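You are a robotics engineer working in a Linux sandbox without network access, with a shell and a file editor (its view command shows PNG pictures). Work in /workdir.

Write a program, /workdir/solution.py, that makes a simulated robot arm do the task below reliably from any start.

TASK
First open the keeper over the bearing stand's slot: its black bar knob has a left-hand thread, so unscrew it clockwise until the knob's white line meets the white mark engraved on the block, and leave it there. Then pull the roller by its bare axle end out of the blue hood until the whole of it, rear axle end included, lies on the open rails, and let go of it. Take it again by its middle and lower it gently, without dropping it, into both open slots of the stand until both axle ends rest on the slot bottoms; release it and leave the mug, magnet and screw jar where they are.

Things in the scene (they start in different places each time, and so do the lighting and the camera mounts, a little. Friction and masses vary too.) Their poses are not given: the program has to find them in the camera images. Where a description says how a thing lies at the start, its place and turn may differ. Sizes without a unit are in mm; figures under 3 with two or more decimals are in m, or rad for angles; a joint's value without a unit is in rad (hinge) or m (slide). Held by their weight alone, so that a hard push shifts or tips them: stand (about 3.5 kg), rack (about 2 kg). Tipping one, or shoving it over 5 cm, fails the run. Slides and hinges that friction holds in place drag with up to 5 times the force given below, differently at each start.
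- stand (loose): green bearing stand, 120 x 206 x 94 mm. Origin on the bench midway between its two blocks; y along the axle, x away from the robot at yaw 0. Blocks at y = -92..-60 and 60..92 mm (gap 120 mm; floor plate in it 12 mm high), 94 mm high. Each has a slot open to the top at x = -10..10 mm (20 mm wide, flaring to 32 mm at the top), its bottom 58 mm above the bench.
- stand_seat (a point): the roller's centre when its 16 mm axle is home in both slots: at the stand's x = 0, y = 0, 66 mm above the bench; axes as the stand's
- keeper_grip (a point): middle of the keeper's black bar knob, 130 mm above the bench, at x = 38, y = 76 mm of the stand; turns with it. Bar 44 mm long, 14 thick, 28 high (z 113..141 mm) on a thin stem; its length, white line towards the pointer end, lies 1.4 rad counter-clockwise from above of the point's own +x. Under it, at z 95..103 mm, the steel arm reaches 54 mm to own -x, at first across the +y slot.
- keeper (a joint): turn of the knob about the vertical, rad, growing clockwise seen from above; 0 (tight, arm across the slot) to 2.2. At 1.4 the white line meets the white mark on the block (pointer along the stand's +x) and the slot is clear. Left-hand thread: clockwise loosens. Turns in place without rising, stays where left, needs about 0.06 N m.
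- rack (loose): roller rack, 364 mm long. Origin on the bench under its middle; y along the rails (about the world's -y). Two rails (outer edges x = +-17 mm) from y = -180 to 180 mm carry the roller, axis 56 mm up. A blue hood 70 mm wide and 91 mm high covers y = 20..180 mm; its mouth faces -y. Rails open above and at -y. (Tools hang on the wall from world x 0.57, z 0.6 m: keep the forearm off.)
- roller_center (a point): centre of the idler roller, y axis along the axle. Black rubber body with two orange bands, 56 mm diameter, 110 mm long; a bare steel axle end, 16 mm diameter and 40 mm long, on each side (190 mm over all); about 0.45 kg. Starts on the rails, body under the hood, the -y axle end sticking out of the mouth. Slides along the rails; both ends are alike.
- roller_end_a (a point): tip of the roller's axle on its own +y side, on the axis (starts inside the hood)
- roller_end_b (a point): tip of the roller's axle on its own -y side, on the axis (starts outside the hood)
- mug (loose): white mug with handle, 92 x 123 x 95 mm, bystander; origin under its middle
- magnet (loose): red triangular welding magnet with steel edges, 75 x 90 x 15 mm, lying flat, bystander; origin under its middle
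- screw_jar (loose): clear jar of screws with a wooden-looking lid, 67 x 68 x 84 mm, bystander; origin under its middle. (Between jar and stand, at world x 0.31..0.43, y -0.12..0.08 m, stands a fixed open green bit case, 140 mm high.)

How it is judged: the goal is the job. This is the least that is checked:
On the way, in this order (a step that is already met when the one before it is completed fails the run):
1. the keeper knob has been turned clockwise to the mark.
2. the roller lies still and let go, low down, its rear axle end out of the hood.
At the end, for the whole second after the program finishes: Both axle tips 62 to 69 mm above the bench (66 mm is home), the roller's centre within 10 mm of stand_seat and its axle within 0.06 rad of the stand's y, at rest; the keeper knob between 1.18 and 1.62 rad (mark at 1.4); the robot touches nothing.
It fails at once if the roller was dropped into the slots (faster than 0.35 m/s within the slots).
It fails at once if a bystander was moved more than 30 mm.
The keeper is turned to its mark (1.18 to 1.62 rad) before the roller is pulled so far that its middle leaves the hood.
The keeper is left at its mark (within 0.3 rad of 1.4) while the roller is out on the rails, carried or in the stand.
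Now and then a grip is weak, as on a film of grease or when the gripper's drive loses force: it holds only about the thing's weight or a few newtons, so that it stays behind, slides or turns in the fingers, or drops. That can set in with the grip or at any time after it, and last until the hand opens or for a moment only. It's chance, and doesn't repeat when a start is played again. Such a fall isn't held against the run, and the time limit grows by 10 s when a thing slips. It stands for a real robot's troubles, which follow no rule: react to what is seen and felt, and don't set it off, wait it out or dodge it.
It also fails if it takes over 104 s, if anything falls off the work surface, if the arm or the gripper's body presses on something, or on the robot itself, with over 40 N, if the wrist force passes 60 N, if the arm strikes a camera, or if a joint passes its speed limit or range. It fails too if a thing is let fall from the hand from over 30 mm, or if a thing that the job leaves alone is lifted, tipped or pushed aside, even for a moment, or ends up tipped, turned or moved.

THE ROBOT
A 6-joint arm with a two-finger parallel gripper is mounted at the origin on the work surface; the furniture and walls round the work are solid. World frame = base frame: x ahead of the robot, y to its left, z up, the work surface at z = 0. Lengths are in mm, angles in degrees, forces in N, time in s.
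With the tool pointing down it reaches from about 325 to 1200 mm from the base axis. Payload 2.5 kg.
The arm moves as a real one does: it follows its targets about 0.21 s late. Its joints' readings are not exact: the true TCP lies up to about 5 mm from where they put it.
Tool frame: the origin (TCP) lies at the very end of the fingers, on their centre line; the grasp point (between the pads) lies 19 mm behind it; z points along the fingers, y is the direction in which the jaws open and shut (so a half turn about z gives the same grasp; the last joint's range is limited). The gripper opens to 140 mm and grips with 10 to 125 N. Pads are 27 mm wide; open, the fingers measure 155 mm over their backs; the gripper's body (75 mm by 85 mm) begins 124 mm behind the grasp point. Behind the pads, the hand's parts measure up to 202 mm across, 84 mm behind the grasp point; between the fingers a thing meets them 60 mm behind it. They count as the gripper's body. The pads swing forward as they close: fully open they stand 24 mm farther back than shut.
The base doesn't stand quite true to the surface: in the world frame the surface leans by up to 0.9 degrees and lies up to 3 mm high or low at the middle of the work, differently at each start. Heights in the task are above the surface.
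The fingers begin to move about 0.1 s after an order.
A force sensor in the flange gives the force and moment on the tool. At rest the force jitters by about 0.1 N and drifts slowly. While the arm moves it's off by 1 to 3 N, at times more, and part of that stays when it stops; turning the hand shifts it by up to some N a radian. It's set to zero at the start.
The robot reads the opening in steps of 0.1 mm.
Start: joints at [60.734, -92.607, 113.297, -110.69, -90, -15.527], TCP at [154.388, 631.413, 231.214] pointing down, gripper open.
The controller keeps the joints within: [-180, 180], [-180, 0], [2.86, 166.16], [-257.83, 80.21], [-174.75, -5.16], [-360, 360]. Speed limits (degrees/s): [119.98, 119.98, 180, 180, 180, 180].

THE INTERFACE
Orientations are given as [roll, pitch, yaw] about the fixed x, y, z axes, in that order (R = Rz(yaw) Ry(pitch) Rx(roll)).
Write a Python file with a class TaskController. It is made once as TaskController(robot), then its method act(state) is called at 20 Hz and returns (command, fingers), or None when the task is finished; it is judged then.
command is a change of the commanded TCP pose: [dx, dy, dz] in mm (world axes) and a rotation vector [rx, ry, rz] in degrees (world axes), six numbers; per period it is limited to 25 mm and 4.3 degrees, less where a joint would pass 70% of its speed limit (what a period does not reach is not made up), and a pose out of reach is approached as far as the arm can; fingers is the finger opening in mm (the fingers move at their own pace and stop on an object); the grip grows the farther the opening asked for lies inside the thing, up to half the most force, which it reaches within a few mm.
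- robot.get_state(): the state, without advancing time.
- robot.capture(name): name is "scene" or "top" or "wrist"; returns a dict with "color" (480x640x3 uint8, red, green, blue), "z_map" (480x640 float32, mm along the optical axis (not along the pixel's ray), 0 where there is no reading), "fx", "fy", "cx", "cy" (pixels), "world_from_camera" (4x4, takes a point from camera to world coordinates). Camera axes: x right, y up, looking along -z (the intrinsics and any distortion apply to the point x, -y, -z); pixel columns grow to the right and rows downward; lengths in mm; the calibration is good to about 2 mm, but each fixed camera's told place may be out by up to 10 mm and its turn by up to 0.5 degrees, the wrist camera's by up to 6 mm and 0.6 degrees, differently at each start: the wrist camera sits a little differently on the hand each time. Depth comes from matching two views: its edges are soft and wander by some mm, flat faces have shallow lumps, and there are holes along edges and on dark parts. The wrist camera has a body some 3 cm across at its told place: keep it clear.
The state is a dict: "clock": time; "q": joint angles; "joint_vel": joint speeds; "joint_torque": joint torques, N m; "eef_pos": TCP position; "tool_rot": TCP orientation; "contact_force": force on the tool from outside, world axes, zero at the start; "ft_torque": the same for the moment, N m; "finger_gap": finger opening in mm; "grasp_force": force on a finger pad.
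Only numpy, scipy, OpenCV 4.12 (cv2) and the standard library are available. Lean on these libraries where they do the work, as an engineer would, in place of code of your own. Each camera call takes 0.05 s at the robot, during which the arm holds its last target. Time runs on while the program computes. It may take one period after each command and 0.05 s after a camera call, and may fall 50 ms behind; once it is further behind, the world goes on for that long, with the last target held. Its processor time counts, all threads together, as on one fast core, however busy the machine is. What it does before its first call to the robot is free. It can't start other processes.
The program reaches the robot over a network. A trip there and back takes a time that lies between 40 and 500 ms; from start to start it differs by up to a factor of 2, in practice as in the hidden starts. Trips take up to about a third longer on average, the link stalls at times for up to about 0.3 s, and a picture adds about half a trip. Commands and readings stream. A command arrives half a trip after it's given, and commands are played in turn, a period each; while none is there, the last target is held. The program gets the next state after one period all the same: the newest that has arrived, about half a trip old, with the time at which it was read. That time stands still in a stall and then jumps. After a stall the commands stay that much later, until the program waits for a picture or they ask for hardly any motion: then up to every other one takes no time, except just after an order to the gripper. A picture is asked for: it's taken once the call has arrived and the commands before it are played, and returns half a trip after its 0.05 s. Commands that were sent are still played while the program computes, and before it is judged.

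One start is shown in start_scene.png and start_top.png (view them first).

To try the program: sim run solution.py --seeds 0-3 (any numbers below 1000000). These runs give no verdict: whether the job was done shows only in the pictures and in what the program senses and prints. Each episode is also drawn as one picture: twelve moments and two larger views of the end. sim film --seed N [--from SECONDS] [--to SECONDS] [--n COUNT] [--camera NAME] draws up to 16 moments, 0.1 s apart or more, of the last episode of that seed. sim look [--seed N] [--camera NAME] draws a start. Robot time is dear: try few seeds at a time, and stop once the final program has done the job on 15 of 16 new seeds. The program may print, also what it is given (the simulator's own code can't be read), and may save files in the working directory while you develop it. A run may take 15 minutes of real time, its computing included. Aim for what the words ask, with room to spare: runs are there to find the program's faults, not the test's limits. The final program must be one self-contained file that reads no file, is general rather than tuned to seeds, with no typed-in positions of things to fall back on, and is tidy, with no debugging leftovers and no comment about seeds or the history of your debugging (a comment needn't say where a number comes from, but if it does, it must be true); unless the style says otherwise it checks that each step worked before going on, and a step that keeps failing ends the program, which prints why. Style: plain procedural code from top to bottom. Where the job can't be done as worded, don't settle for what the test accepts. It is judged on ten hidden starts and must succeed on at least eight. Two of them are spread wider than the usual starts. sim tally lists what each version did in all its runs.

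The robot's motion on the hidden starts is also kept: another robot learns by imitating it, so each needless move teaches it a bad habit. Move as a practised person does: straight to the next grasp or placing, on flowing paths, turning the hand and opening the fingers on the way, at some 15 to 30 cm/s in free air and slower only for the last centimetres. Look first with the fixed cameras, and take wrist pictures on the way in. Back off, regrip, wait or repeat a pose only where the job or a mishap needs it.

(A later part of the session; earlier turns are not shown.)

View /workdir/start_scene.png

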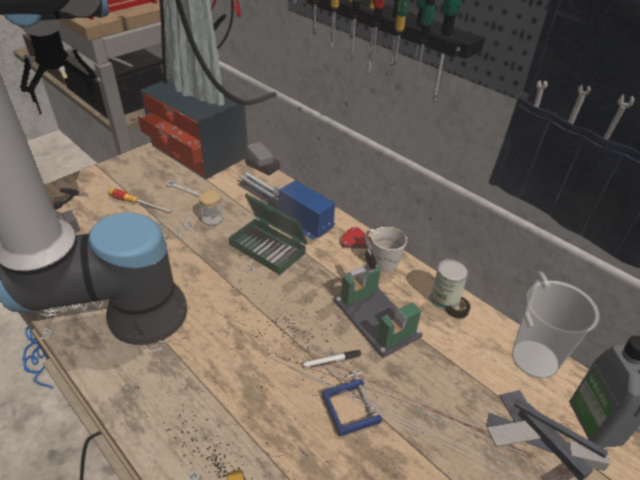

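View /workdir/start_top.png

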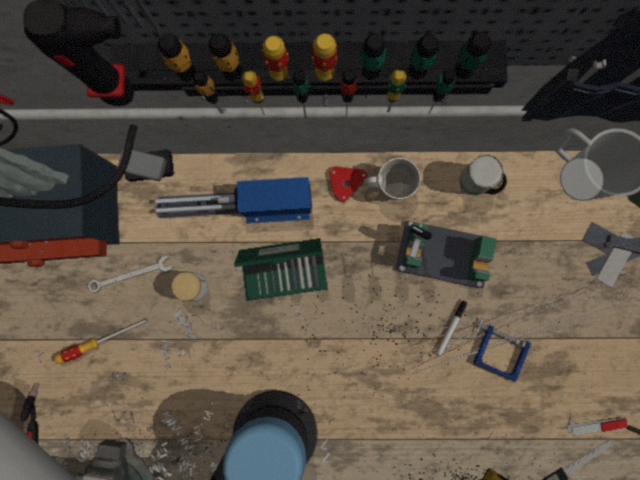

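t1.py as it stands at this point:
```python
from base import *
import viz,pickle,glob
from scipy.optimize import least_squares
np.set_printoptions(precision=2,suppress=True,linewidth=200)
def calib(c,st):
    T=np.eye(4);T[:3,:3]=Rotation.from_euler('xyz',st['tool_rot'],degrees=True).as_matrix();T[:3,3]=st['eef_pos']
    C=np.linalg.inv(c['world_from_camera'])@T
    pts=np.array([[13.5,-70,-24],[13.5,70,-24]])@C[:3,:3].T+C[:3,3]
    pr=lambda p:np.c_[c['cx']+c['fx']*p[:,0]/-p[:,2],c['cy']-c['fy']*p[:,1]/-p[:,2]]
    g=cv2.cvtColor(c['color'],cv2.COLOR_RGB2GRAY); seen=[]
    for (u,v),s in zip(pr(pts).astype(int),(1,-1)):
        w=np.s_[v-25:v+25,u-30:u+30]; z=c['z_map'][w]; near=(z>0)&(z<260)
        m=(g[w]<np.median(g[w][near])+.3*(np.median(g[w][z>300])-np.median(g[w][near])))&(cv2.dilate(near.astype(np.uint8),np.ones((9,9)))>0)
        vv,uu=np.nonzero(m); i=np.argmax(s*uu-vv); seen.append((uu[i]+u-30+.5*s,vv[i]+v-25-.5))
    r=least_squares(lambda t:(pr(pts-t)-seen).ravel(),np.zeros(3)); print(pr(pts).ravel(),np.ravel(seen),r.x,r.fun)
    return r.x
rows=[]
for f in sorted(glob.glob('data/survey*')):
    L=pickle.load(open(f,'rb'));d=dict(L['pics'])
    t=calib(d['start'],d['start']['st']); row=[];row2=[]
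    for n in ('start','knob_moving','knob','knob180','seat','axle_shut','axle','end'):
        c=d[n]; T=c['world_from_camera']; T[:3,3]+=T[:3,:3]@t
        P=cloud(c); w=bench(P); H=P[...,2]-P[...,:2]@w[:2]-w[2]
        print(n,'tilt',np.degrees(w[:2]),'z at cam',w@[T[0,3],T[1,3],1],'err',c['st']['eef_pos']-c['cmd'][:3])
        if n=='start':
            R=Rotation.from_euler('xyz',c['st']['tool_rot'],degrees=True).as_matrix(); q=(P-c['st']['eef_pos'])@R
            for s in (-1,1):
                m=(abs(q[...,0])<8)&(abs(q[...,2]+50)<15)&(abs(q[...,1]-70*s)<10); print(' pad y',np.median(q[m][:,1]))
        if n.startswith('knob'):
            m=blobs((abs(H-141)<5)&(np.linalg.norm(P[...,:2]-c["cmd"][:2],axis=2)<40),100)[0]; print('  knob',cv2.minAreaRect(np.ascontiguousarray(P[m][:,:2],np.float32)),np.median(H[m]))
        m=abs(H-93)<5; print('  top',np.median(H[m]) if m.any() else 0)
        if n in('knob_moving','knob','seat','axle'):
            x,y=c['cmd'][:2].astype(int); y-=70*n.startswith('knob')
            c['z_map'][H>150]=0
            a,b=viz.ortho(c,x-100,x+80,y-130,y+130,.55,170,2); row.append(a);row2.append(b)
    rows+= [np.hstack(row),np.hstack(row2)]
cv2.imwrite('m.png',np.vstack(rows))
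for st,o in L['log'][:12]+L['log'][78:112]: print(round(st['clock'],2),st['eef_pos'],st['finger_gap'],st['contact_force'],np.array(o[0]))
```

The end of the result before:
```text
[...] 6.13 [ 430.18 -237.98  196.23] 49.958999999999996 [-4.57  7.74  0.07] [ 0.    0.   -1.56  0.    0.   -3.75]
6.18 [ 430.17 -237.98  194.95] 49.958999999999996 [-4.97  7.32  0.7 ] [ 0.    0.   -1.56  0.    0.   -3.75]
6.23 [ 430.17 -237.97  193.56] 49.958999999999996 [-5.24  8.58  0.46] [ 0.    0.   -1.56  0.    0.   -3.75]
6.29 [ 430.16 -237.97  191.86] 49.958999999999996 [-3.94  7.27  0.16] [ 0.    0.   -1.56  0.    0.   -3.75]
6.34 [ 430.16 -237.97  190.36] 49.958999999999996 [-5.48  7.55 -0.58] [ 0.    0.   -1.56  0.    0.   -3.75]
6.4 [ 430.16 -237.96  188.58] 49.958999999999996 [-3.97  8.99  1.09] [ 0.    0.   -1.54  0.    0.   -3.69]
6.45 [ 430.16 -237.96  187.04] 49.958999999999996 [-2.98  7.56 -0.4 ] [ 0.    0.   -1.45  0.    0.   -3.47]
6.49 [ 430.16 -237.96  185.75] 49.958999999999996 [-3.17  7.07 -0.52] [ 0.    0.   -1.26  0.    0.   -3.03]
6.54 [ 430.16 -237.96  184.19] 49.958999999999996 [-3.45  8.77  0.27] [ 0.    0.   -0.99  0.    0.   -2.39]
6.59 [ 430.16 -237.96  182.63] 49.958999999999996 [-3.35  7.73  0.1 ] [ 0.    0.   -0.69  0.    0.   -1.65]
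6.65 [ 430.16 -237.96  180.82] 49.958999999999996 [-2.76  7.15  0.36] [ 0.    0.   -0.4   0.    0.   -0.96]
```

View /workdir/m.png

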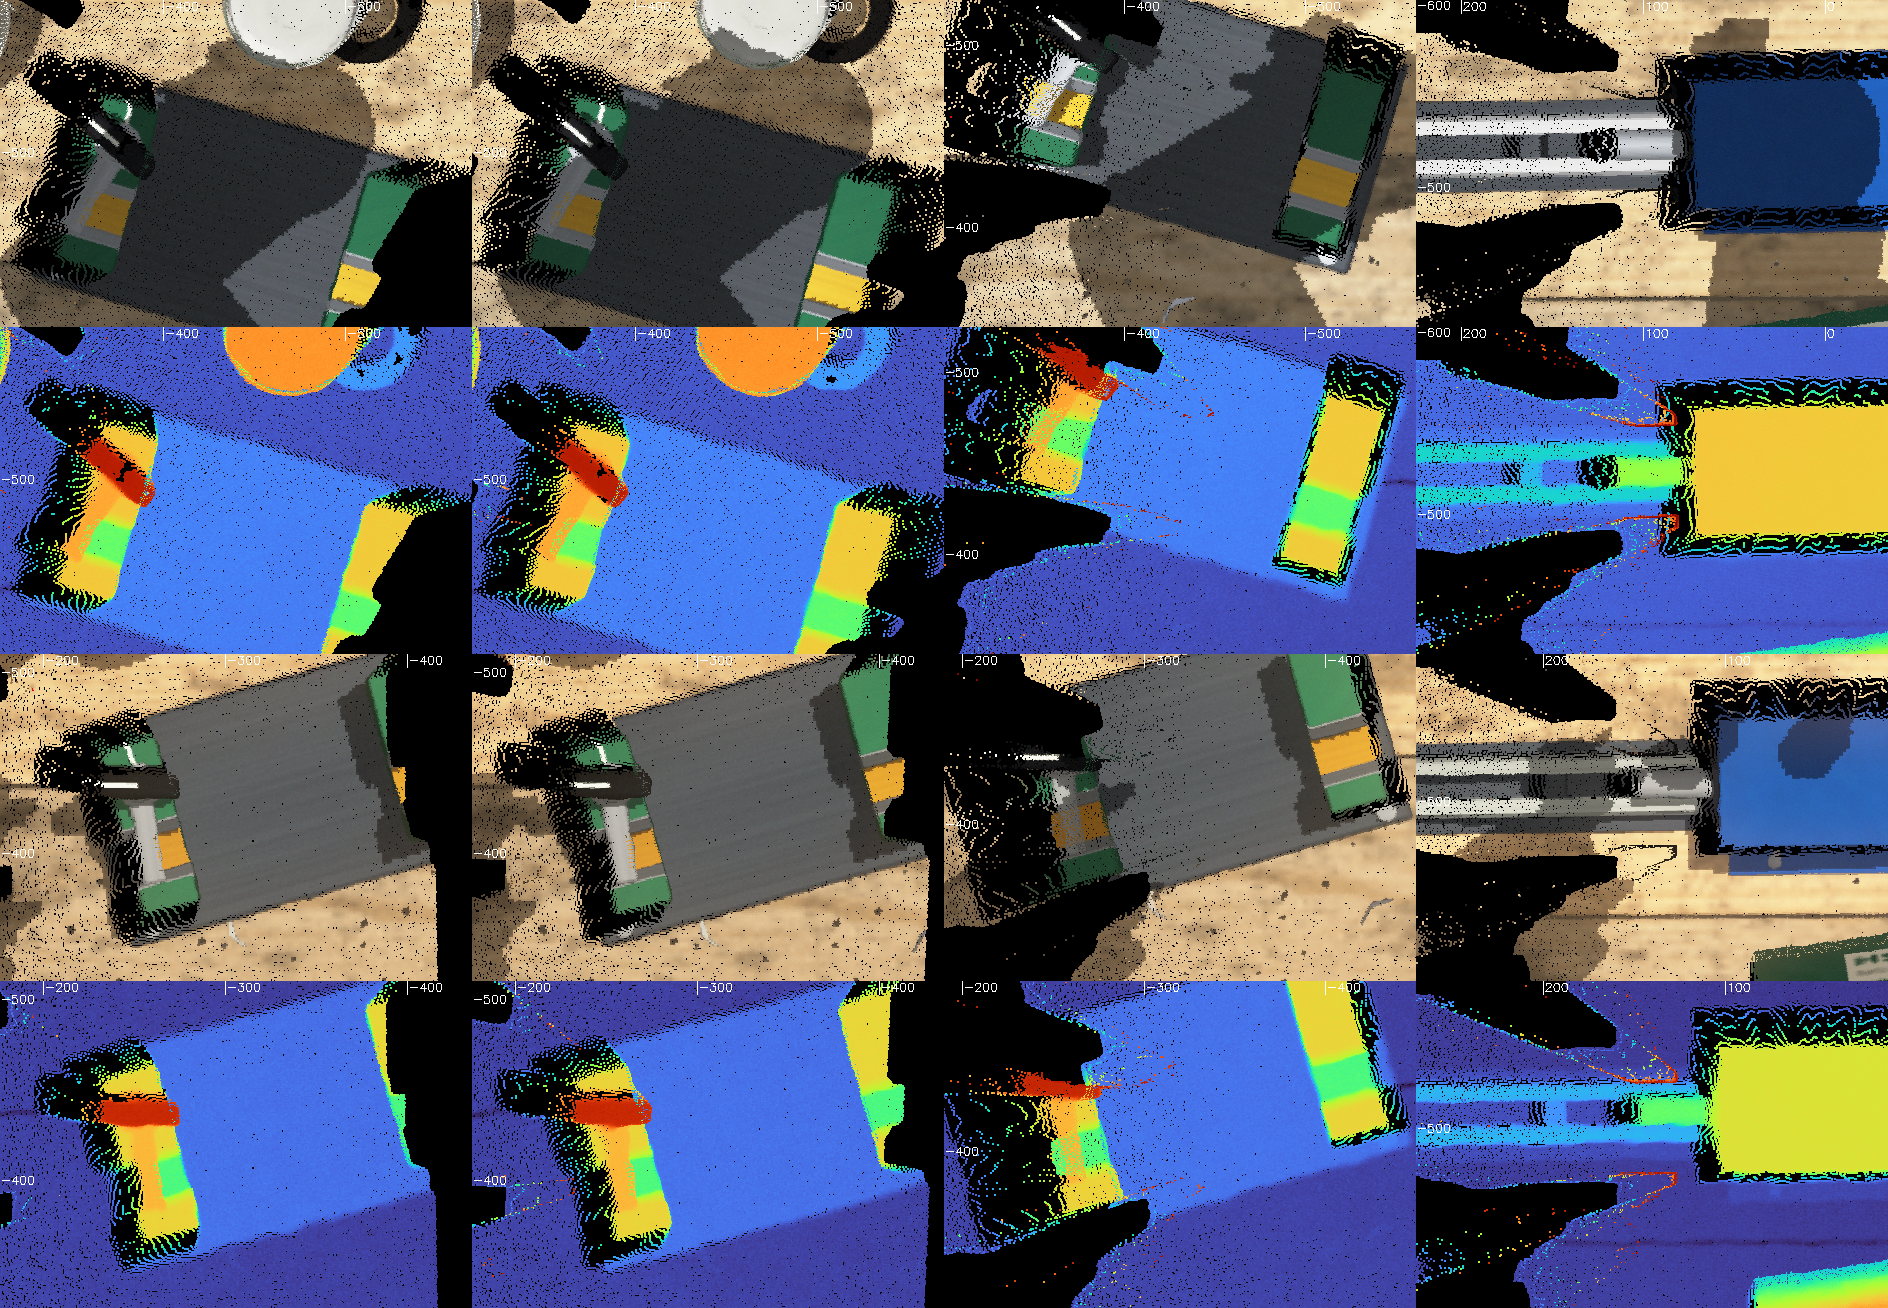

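```bash
cd /workdir; cat > p_head.py <<'E'
"""Open the keeper, pull the roller out of its hood and seat it in the bearing stand.

Units are mm, degrees, N and s. A hand pose is [x, y, z, yaw, pitch]: the fingers point down,
tipped by pitch about the direction of the jaws. A frame on the bench is [x, y, yaw].
Whatever takes time is a generator that yields one robot command per period.
"""
from types import SimpleNamespace

import cv2
import numpy as np
from scipy.optimize import least_squares
from scipy.spatial.transform import Rotation

# The things. Outlines are rectangles (x0, x1, y0, y1) in the thing's frame; heights are above the bench.
BLOCKS, BLOCK_TOP = [(-35, 62, -92, -60), (-35, 62, 60, 92)], 94
BLOCK_FACES = [(x0, x1, y0, y1) for _, _, y0, y1 in BLOCKS for x0, x1 in ((-35, -15), (15, 62))]
PLATE, PLATE_TOP = [(-35, 62, -55, 55)], 12
SEAT_HEIGHT = 66
KNOB_PLACE, KNOB_BAR, KNOB_TOP = (38, 76), [(-22, 22, -7, 7)], 141
KNOB_SHUT = 80          # the pointer's angle from the mark when the keeper is tight
HOOD, HOOD_TOP, HOOD_MOUTH = [(-35, 35, 20, 182)], 91, 20
RAIL_AXIS_HEIGHT = 56
BODY_RADIUS, BODY_HALF, AXLE_RADIUS, ROLLER_HALF = 28, 55, 8, 95

# The robot.
PERIOD = 0.05
OPEN_PAD_CORNERS = np.array([[13.5, -70, -24], [13.5, 70, -24]])    # tool frame, camera side


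class Failure(Exception):
    """A step that cannot be completed."""


# ---------------------------------------------------------------- geometry

def turn(yaw):
    c, s = np.cos(np.radians(yaw)), np.sin(np.radians(yaw))
    return np.array([[c, -s], [s, c]])


def to_world(frame, xy):
    return np.asarray(xy) @ turn(frame[2]).T + frame[:2]


def to_frame(frame, xy):
    return (xy - frame[:2]) @ turn(frame[2])


def nearest_half_turn(angle, reference):
    """The angle, give or take half turns, that lies nearest to the reference."""
    return (angle - reference + 90) % 180 - 90 + reference


def above(bench, xy, height):
    """The world point at a height above the bench plane."""
    return np.r_[xy, bench @ np.r_[xy, 1] + height]


def hand_rotation(pose):
    return Rotation.from_euler("xyz", [180, pose[4], pose[3]], degrees=True)


# ---------------------------------------------------------------- seeing

def calibrate_wrist_camera(robot, state):
    """The 4x4 correction of the wrist camera's told pose, from where it sees the open fingertips."""
    shot = robot.capture("wrist")
    told = shot["world_from_camera"]
    hand = Rotation.from_euler("xyz", state["tool_rot"], degrees=True)
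    corners = (hand.apply(OPEN_PAD_CORNERS) + state["eef_pos"] - told[:3, 3]) @ told[:3, :3]

    def correction(error):
        matrix = np.eye(4)
        matrix[:2, :2], matrix[:3, 3] = turn(error[3]), error[:3]
        return matrix

    def pixels(error):
        x, y, z = ((corners - error[:3]) @ correction(error)[:3, :3]).T
        return np.c_[shot["cx"] - shot["fx"] * x / z, shot["cy"] + shot["fy"] * y / z]

    grey = cv2.cvtColor(shot["color"], cv2.COLOR_RGB2GRAY)
    seen = []
    for (u, v), inward in zip(pixels(np.zeros(4)).astype(int) - 35, (1, -1)):
        patch, depth = grey[v:v + 70, u:u + 70], shot["z_map"][v:v + 70, u:u + 70]
        near = (depth > 0) & (depth < 260)
        level = 0.7 * np.median(patch[near]) + 0.3 * np.percentile(patch[depth > 300], 25)
        finger = (patch < level) & grow(near, 4)
        rows, columns = np.nonzero(blobs(finger, 1)[0])
        corner = np.argmax(inward * columns - rows)
        top = rows[abs(columns - columns[corner]) < 5].min()
        side = inward * (inward * columns[rows < top + 5]).max()
        seen.append((u + side + inward / 2, v + top - 0.5))
    error = least_squares(lambda e: (pixels(e) - seen).ravel(), np.zeros(4)).x
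    if np.linalg.norm(error[:3]) > 15 or abs(error[3]) > 2:
        raise Failure("the wrist camera does not see the fingertips where they can be")
    return correction(error)


def grow(mask, pixels):
    return cv2.dilate(mask.astype(np.uint8), np.ones((2 * pixels + 1,) * 2, np.uint8)) > 0


def blobs(mask, least):
    """The mask's connected parts of at least so many pixels, largest first."""
    _, labels, stats, _ = cv2.connectedComponentsWithStats(mask.astype(np.uint8))
    areas = stats[1:, cv2.CC_STAT_AREA]
    return [labels == i + 1 for i in np.argsort(-areas) if areas[i] >= least]


def look(arm, camera):
    """Take a picture: colours, world points (NaN without depth), the bench plane, heights above it."""
    shot = arm.robot.capture(camera)
    pose = shot["world_from_camera"] @ (arm.camera_correction if camera == "wrist" else np.eye(4))
    depth = np.where(shot["z_map"] > 0, shot["z_map"], np.nan)
    v, u = np.indices(depth.shape, np.float32, sparse=True)
    local = np.dstack([(u - shot["cx"]) / shot["fx"] * depth, (shot["cy"] - v) / shot["fy"] * depth, -depth])
    points = cv2.transform(local.astype(np.float32), pose[:3])

    low = points[::6, ::6][abs(points[::6, ::6, 2]) < 30]
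    terms = np.c_[low[:, :2], np.ones(len(low))]
    bench = np.array([0, 0, np.percentile(low[:, 2], 35)])
    for tolerance in (8, 5, 3, 3):
        flat = abs(terms @ bench - low[:, 2]) < tolerance
        bench = np.linalg.lstsq(terms[flat], low[flat, 2], rcond=None)[0]
    height = cv2.transform(points, np.array([[-bench[0], -bench[1], 1, -bench[2]]]))
    return SimpleNamespace(colour=shot["color"], points=points, height=height, bench=bench, eye=pose[:3, 3])


def distance_outside(outline, xy):
    x, y = xy.T
    return np.min([np.max([x0 - x, x - x1, y0 - y, y - y1], axis=0) for x0, x1, y0, y1 in outline], axis=0)


def fit_outline(view, name, outline, top, frame):
    """Refine the frame of a flat top: lines of sight end on it inside its outline and pass it outside."""
    hidden = grow(view.height > top + 6, 3)
    usable = np.isfinite(view.height) & ~hidden
    usable &= abs(view.points[..., :2] - frame[:2].astype(np.float32)).max(axis=2) < np.abs(outline).max() + 110
    stride = 1 + usable.sum() // 40000
    points, heights = view.points[usable][::stride], view.height[usable][::stride]
    eye_height = view.eye[2] - above(view.bench, view.eye[:2], 0)[2]
    crossings = view.eye[:2] + (points - view.eye)[:, :2] * ((eye_height - top) / (eye_height - heights))[:, None]
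    ends_on_top = heights > top - 5
    for softness in (8, 3, 1):
        near = np.flatnonzero(abs(distance_outside(outline, to_frame(frame, crossings))) < 3 + 3 * softness)
        near = near[::1 + len(near) // 3000]
        xy, hit = crossings[near], ends_on_top[near]
        if hit.sum() < 20:
            raise Failure(f"the {name} is not in view")

        def misfit(shift):
            return np.tanh(distance_outside(outline, to_frame(frame + shift, xy)) / softness) + 2 * hit - 1

        frame = frame + least_squares(misfit, np.zeros(3), x_scale=5, ftol=1e-4, max_nfev=15).x
    if np.mean((distance_outside(outline, to_frame(frame, xy)) < 0) == hit) < 0.7:
        raise Failure(f"what is in view does not match the {name}")
    return frame


def find_stand(view):
    """Search a plan of the bench for two green blocks with a low plate between them."""
    cell, size = 6, 256
    red, green, blue = cv2.split(view.colour.astype(np.float32))
    tall = (view.height > SEAT_HEIGHT - 15) & (view.height < KNOB_TOP + 5)
    painted = tall & (green > 1.2 * red) & (green > 1.1 * blue)
    if not painted.any():
        raise Failure("the stand is not in view")
    corner = np.median(view.points[painted][:, :2], axis=0) - cell * size / 2

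    def plan(mask):
        cells = (view.points[mask][:, :2] - corner) / cell
        return np.minimum(cv2.calcHist([np.float32(cells[None])], [0, 1], None, [size] * 2, [0, size] * 2), 1)

    layers = ((plan(tall) + plan(painted), BLOCKS), (plan(abs(view.height - PLATE_TOP) < 6) - plan(tall), PLATE))
    offsets = (np.indices((41, 41)).reshape(2, -1).T - 20) * cell
    matches = []
    for yaw in range(-72, 73, 8):
        score = 0
        for layer, outline in layers:
            kernel = (distance_outside(outline, offsets @ turn(yaw)) < 0).reshape(41, 41)
            score = score + cv2.filter2D(layer, -1, kernel / kernel.sum())
        _, best, _, (j, i) = cv2.minMaxLoc(score)
        matches.append((best, *(corner + cell * np.array([i + 0.5, j + 0.5])), yaw))
    return np.array(max(matches)[1:])


def find_rack(view):
    """The rack's frame, from the top of its blue hood."""
    red, green, blue = cv2.split(view.colour.astype(np.float32))
    tops = blobs((blue > 1.3 * red) & (blue > 1.1 * green) & (abs(view.height - HOOD_TOP) < 10), 300)
    if not tops:
        raise Failure("the hood is not in view")
    xy = view.points[tops[0]][:, :2]
    along = np.linalg.eigh(np.cov(xy.T))[1][:, 1]
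    middle = np.r_[xy.mean(axis=0), nearest_half_turn(np.degrees(np.arctan2(along[1], along[0])) - 90, -180)]
    guess = np.r_[to_world(middle, (0, -np.mean(HOOD[0][2:]))), middle[2]]
    return fit_outline(view, "hood", HOOD, HOOD_TOP, guess)


def find_axle_tip(view, rack):
    """The rack's y of the axle tip that points away from the hood."""
    level = abs(view.height - RAIL_AXIS_HEIGHT - AXLE_RADIUS / 2) < AXLE_RADIUS
    level = cv2.morphologyEx(level.astype(np.uint8), cv2.MORPH_OPEN, np.ones((5, 5), np.uint8)) > 0
    x, y = to_frame(rack, view.points[level][:, :2]).T
    y = y[(abs(x) < AXLE_RADIUS - 2) & (y < HOOD_MOUTH) & (y > -230)]
    if len(y) < 60:
        raise Failure("the roller's axle end is not in view")
    return np.percentile(y, 1) - 0.5

E
cat > t2.py <<'E'
from p_head import *
import pickle,glob,time
np.set_printoptions(precision=2,suppress=True,linewidth=200)
cv2.setNumThreads(1)
class R:
    def capture(s,n): return s.c
r=R(); ims=[]
def T(n,f,*a):
    t=time.process_time(); o=f(*a); print(f'  {n} {1000*(time.process_time()-t):.0f}ms', o if n!='look' else ''); return o
for f in sorted(glob.glob('data/survey*')):
    d=dict(pickle.load(open(f,'rb'))['pics'])
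    r.c=d['start']; arm=SimpleNamespace(robot=r,camera_correction=T('cal',calibrate_wrist_camera,r,r.c['st']))
    r.c=d['top']; v=T('look',look,arm,'top'); s=T('stand',find_stand,v); k=T('rack',find_rack,v)
    s=T('stand',fit_outline,v,'s',BLOCK_FACES,94,s)
    try: T('knob',fit_outline,v,'s',KNOB_BAR,138,np.r_[to_world(s,KNOB_PLACE),s[2]+70])
    except Failure as e: print(e)
    for n in ('knob_moving','knob','knob180','seat'):
        print(n); r.c=d[n]; v=look(arm,'wrist'); s2=T('stand',fit_outline,v,'s',BLOCK_FACES,94,s); print('       ',to_world(s2,KNOB_PLACE))
        T('knob',fit_outline,v,'s',KNOB_BAR,141,np.r_[to_world(s2,KNOB_PLACE),s2[2]+70])
    q=to_frame(s2,v.points[abs(v.height-94)<5][:,:2]); q=q[(abs(q[:,1]+76)<10)&(abs(q[:,0])<70)]
    print(np.percentile(q[q[:,0]<0,0],[.5,99.5]),np.percentile(q[q[:,0]>0,0],[.5,99.5]))
    for n in ('axle_shut','axle'):
        r.c=d[n]; v=look(arm,'wrist'); k2=T('hood',fit_outline,v,'s',HOOD,91,k); T('tip',find_axle_tip,v,k2)
        q=to_frame(k2,v.points[abs(v.height-31)<4][:,:2]); 
        for y in(-40,-100,-160):
            x=q[(abs(q[:,1]-y)<15)&(abs(q[:,0])<25),0]
            if len(x)>50: print('rail',y,np.percentile(x,[2,98]))
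E
python3 t2.py
```

```text
  cal 6ms [[ 1.    0.01  0.   -0.57]
 [-0.01  1.    0.    3.57]
 [ 0.    0.    1.   -1.8 ]
 [ 0.    0.    0.    1.  ]]
  look 8ms 
  stand 185ms [ 444.57 -435.51  -16.  ]
  rack 31ms [ 528.76   94.03 -180.04]
  stand 32ms [ 446.06 -433.04  -18.19]
the s is not in view
knob_moving
  stand 34ms [ 445.17 -436.9   -17.41]
        [ 504.18 -375.76]
  knob 27ms [ 501.58 -376.9    48.95]
knob
  stand 34ms [ 445.3  -436.93  -16.98]
        [ 503.84 -375.34]
  knob 25ms [ 502.01 -376.99   50.63]
knob180
  stand 31ms [ 445.43 -436.13  -17.12]
        [ 504.12 -374.68]
  knob 28ms [ 501.36 -374.92   50.56]
seat
  stand 39ms [ 444.81 -438.96  -16.82]
        [ 503.18 -377.21]
  knob 29ms [ 501.76 -379.53   49.54]
[-30.93 -14.23] [14.53 60.07]
  hood 32ms [ 522.63   90.23 -179.73]
  tip 1ms -16.872905941635423
rail -40 [-15.02  15.48]
rail -160 [-13.59  -4.94]
  hood 32ms [ 522.32   89.51 -179.55]
  tip 1ms -25.408340404558917
rail -40 [-14.87  15.08]
rail -100 [-14.62  14.35]
rail -160 [-15.06  14.76]
  cal 4ms [[ 1.    0.    0.    4.69]
 [-0.    1.    0.    2.49]
 [ 0.    0.    1.   -1.13]
 [ 0.    0.    0.    1.  ]]
  look 5ms 
  stand 183ms [ 413.62 -327.05   16.  ]
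  rack 30ms [ 499.35  136.42 -177.77]
  stand 31ms [ 413.02 -323.78   14.85]
  knob 25ms [ 429.24 -243.97   84.86]
knob_moving
  stand 35ms [ 421.32 -336.22   15.14]
        [ 438.16 -252.94]
  knob 29ms [ 437.44 -254.75   89.38]
knob
  stand 35ms [ 421.11 -336.52   15.16]
        [ 437.92 -253.23]
  knob 27ms [ 437.65 -254.59   90.3 ]
knob180
  stand 35ms [ 421.48 -335.93   15.09]
        [ 438.38 -252.66]
  knob 31ms [ 436.65 -254.9    91.12]
seat
  stand 35ms [ 420.8  -338.68   15.93]
        [ 436.48 -255.17]
  knob 27ms [ 438.65 -257.36   86.61]
[-31.15 -14.44] [14.02 61.1 ]
  hood 30ms [ 508.88  121.7  -178.86]
  tip 1ms -24.739075578366847
rail -40 [-15.77  14.31]
  hood 31ms [ 509.3   121.5  -178.79]
  tip 1ms -24.920027068149384
rail -40 [-14.98  13.96]
rail -100 [-15.66  14.22]
rail -160 [-16.39  13.46]
```

```bash
cd /workdir; python3 - <<'E'
s=open('p_head.py').read()
a=s.index("        finger = (patch < level)"); b=s.index("    error = least_squares(lambda e")
s=s[:a]+'''        rows, columns = np.nonzero(blobs(despeckle((patch < level) & grow(near, 6)), 1)[0])
        top = np.sort(rows)[5]
        side = np.median([(inward * columns[rows == row]).max() for row in range(top + 1, top + 8)])
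        seen.append((u + inward * (side + 0.5), v + top - 0.5))
'''+s[b:]
s=s.replace('''def blobs(''','''def despeckle(mask):
    return cv2.medianBlur(mask.astype(np.uint8), 5) > 0


def blobs(''')
s=s.replace('''    level = abs(view.height - RAIL_AXIS_HEIGHT - AXLE_RADIUS / 2) < AXLE_RADIUS
    level = cv2.morphologyEx(level.astype(np.uint8), cv2.MORPH_OPEN, np.ones((5, 5), np.uint8)) > 0
''','''    level = despeckle(abs(view.height - RAIL_AXIS_HEIGHT - AXLE_RADIUS / 2) < AXLE_RADIUS)
''')
s=s.replace("heights > top - 5","heights > top - 3.5").replace("(-35, 62,","(-32, 62,").replace("(-35, -15)","(-32, -15)")
open('p_head.py','w').write(s)
E
cat >> t2.py <<'E'
rows=[]
for f in sorted(glob.glob('data/survey*')):
    d=dict(pickle.load(open(f,'rb'))['pics']);row=[]
    r.c=d['start']; arm=SimpleNamespace(robot=r,camera_correction=calibrate_wrist_camera(r,r.c['st']))
    r.c=d['top']; s=find_stand(look(arm,'top'))
    for n in ('knob_moving','knob','knob180','seat'):
        c=r.c=d[n]; v=look(arm,'wrist'); s2=fit_outline(v,'s',BLOCK_FACES,94,s); k=fit_outline(v,'s',KNOB_BAR,141,np.r_[to_world(s2,KNOB_PLACE),s2[2]+70])
        g=(np.indices((400,400)).reshape(2,-1).T-200)*.15; xy=to_world(k,g); P=np.c_[xy,xy@v.bench[:2]+v.bench[2]+141]
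        C=c['world_from_camera']@arm.camera_correction; x,y,z=((P-C[:3,3])@C[:3,:3]).T
        im=cv2.remap(c['color'][...,::-1].copy(),np.float32(c['cx']-c['fx']*x/z).reshape(400,400),np.float32(c['cy']+c['fy']*y/z).reshape(400,400),1)
        im=(255*(im/255)**.6).astype(np.uint8)
        cv2.rectangle(im,(153,53),(247,347),(0,0,255)); cv2.drawMarker(im,(200,200),(0,0,255)); row.append(im)
    rows.append(np.hstack(row))
cv2.imwrite('m.png',np.vstack(rows))
E
python3 t2.py | grep -v rail
```

View /workdir/m.png

```text
  cal 6ms [[ 1.    0.01  0.   -0.57]
 [-0.01  1.    0.    3.57]
 [ 0.    0.    1.   -1.8 ]
 [ 0.    0.    0.    1.  ]]
  look 8ms 
  stand 192ms [ 444.57 -435.51  -16.  ]
Traceback (most recent call last):
  File "/workdir/t2.py", line 13, in <module>
    r.c=d['top']; v=T('look',look,arm,'top'); s=T('stand',find_stand,v); k=T('rack',find_rack,v)
                                                                           ~^^^^^^^^^^^^^^^^^^^^
  File "/workdir/t2.py", line 9, in T
    t=time.process_time(); o=f(*a); print(f'  {n} {1000*(time.process_time()-t):.0f}ms', o if n!='look' else ''); return o
                             ~^^^^
  File "/workdir/p_head.py", line 199, in find_rack
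    return fit_outline(view, "hood", HOOD, HOOD_TOP, guess)
  File "/workdir/p_head.py", line 158, in fit_outline
    raise Failure(f"what is in view does not match the {name}")
p_head.Failure: what is in view does not match the hood
```

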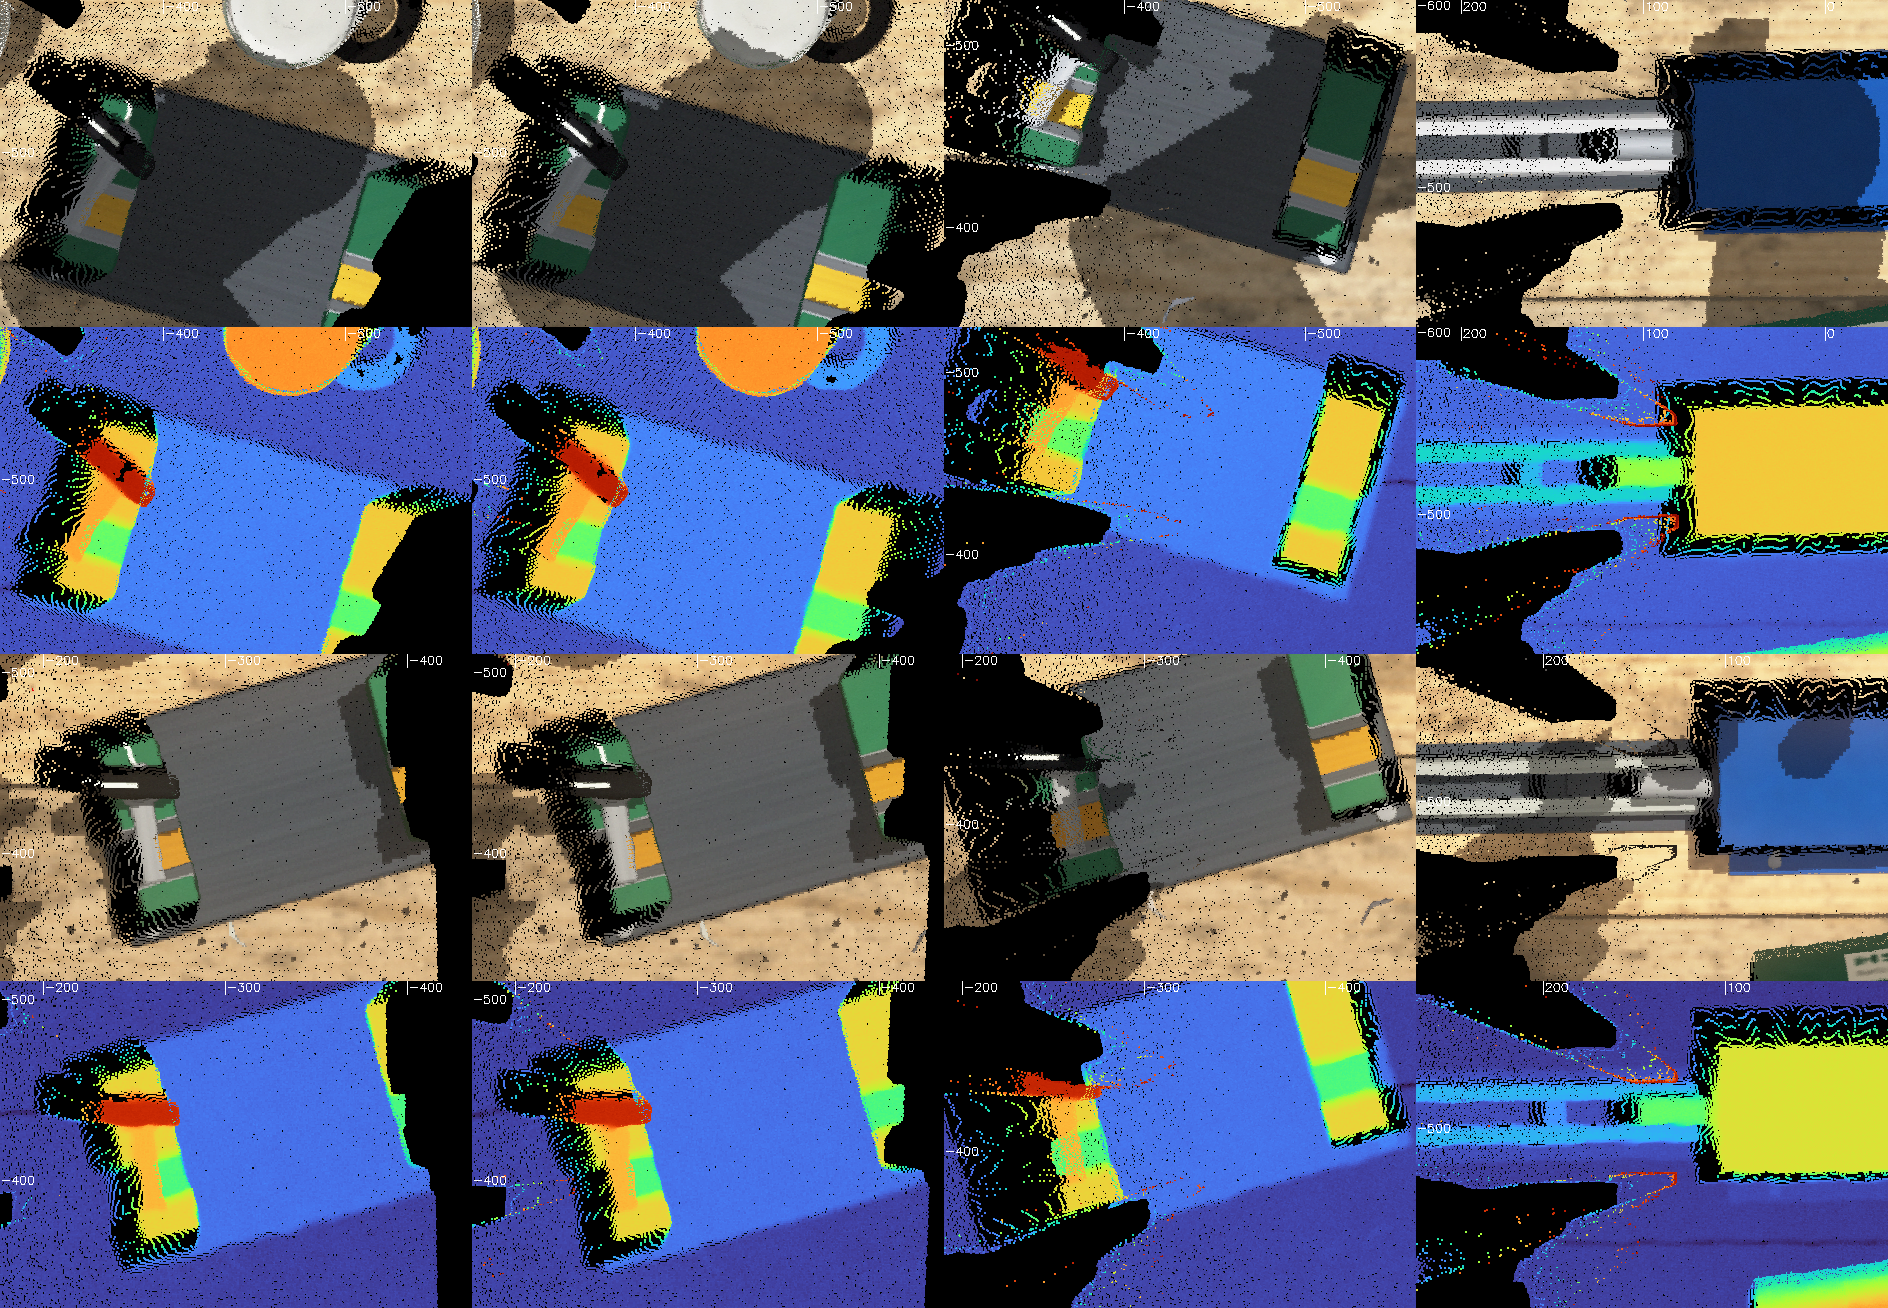

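```bash
cd /workdir; python3 - <<'E'
s=open('p_head.py').read()
s=s.replace('''    guess = np.r_[to_world(middle, (0, -np.mean(HOOD[0][2:]))), middle[2]]
    return fit_outline(view, "hood", HOOD, HOOD_TOP, guess)
''','''    return np.r_[to_world(middle, (0, -np.mean(HOOD[0][2:]))), middle[2]]
''')
s=s.replace("import least_squares","import brute, least_squares")
s=s.replace("cell, size = 6, 256","cell, size = 8, 180").replace("(41, 41)","(29, 29)").replace("T - 20)","T - 14)").replace("range(-72, 73, 8)","range(-60, 61, 6)")
a=s.index("def fit_outline"); b=s.index("def find_stand")
s=s[:a]+'''def fit_outline(view, name, outline, top, frame, doubt):
    """Refine the frame of a flat top, known to within doubt mm.

    Lines of sight end on the top inside its outline, and pass it by outside.
    """
    usable = np.isfinite(view.height) & ~grow(view.height > top + 6, 3)
    points, heights = view.points[usable][::3], view.height[usable][::3]
    eye_height = view.eye[2] - above(view.bench, view.eye[:2], 0)[2]
    crossings = view.eye[:2] + (points - view.eye)[:, :2] * ((eye_height - top) / (eye_height - heights))[:, None]
    near = distance_outside(outline, to_frame(frame, crossings)) < doubt + 12
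    crossings, on_top = crossings[near], heights[near] > top - 3.5
    if on_top.sum() < 30:
        raise Failure(f"the {name} is not in view")

    def misfit(shift, chosen, softness):
        outside = distance_outside(outline, to_frame(frame + shift, crossings[chosen]))
        return np.tanh(outside / softness) + 2 * on_top[chosen] - 1

    few = np.s_[::1 + len(crossings) // 1000]
    shift = brute(lambda xy: np.sum(misfit(np.r_[xy, 0], few, 4) ** 2), [(-doubt, doubt)] * 2, Ns=9, finish=None)
    frame = frame + np.r_[shift, 0]
    for softness in (3, 1):
        edge = np.flatnonzero(abs(distance_outside(outline, to_frame(frame, crossings))) < 3 + 3 * softness)
        fit = least_squares(misfit, np.zeros(3), args=(edge[::softness], softness), ftol=1e-4, max_nfev=15)
        frame = frame + fit.x
    if np.mean(abs(fit.fun) < 1) < 0.7:
        raise Failure(f"what is in view does not match the {name}")
    return frame


'''+s[b:]
s=s.replace('''    x, y = xy.T
    return np.min([np.max([x0 - x, x - x1, y0 - y, y - y1], axis=0) for x0, x1, y0, y1 in outline], axis=0)''','''    x, y = xy.T.astype(np.float32, order="C")
    return np.min([np.max([x0 - x, x - x1, y0 - y, y - y1], axis=0) for x0, x1, y0, y1 in outline], axis=0)''').replace('xy.T.astype(np.float32, order="C")','xy.T.copy()')
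open('p_head.py','w').write(s)
s=open('t2.py').read()
s=s.replace("94,s)","94,s,30)").replace("s2[2]+70])","s2[2]+70],3)").replace("91,k)","91,k,30)")
s='\n'.join(l for l in s.split('\n') if not l.startswith(("    s=T('stand'","    try:","    except")))
open('t2.py','w').write(s)
E
python3 t2.py | grep -v rail
```

View /workdir/m.png

```text
  cal 6ms [[ 1.    0.01  0.   -0.57]
 [-0.01  1.    0.    3.57]
 [ 0.    0.    1.   -1.8 ]
 [ 0.    0.    0.    1.  ]]
  look 10ms 
  stand 76ms [ 439.57 -432.51  -18.  ]
  rack 6ms [ 523.58   90.92 -179.09]
knob_moving
  stand 35ms [ 444.86 -437.03  -17.23]
        [ 503.67 -375.7 ]
  knob 19ms [ 502.13 -376.67   47.74]
knob
  stand 27ms [ 444.98 -436.95  -16.84]
        [ 503.37 -375.22]
  knob 20ms [ 502.08 -376.53   52.17]
knob180
  stand 35ms [ 444.85 -436.1   -16.99]
        [ 503.4  -374.52]
  knob 21ms [ 501.81 -374.87   50.84]
seat
  stand 29ms [ 444.64 -439.02  -16.75]
        [ 502.93 -377.2 ]
  knob 18ms [ 502.51 -378.87   49.45]
[-30.88 -14.17] [14.57 60.12]
  hood 19ms [ 523.12   90.04 -179.94]
  tip 1ms -16.97983725079175
  hood 23ms [ 522.32   89.4  -179.5 ]
  tip 2ms -26.20994158633535
  cal 4ms [[ 1.    0.    0.    4.69]
 [-0.    1.    0.    2.49]
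 [ 0.    0.    1.   -1.13]
 [ 0.    0.    0.    1.  ]]
  look 6ms 
  stand 65ms [ 416.62 -326.05   18.  ]
  rack 3ms [ 500.48  135.48 -179.81]
knob_moving
  stand 27ms [ 420.59 -336.54   14.96]
        [ 437.68 -253.31]
  knob 21ms [ 437.75 -254.53   88.54]
knob
  stand 26ms [ 420.81 -336.69   15.24]
        [ 437.49 -253.38]
  knob 20ms [ 437.6  -254.21   91.15]
knob180
  stand 31ms [ 421.03 -336.26   15.27]
        [ 437.67 -252.93]
  knob 19ms [ 437.22 -255.18   91.58]
seat
  stand 34ms [ 420.86 -338.54   15.54]
        [ 437.11 -255.14]
  knob 22ms [ 438.93 -256.76   86.11]
[-30.77 -14.07] [14.48 61.4 ]
  hood 22ms [ 509.25  121.37 -179.03]
  tip 1ms -25.112430387788184
  hood 21ms [ 509.67  121.2  -179.09]
  tip 2ms -25.11699863408475
```

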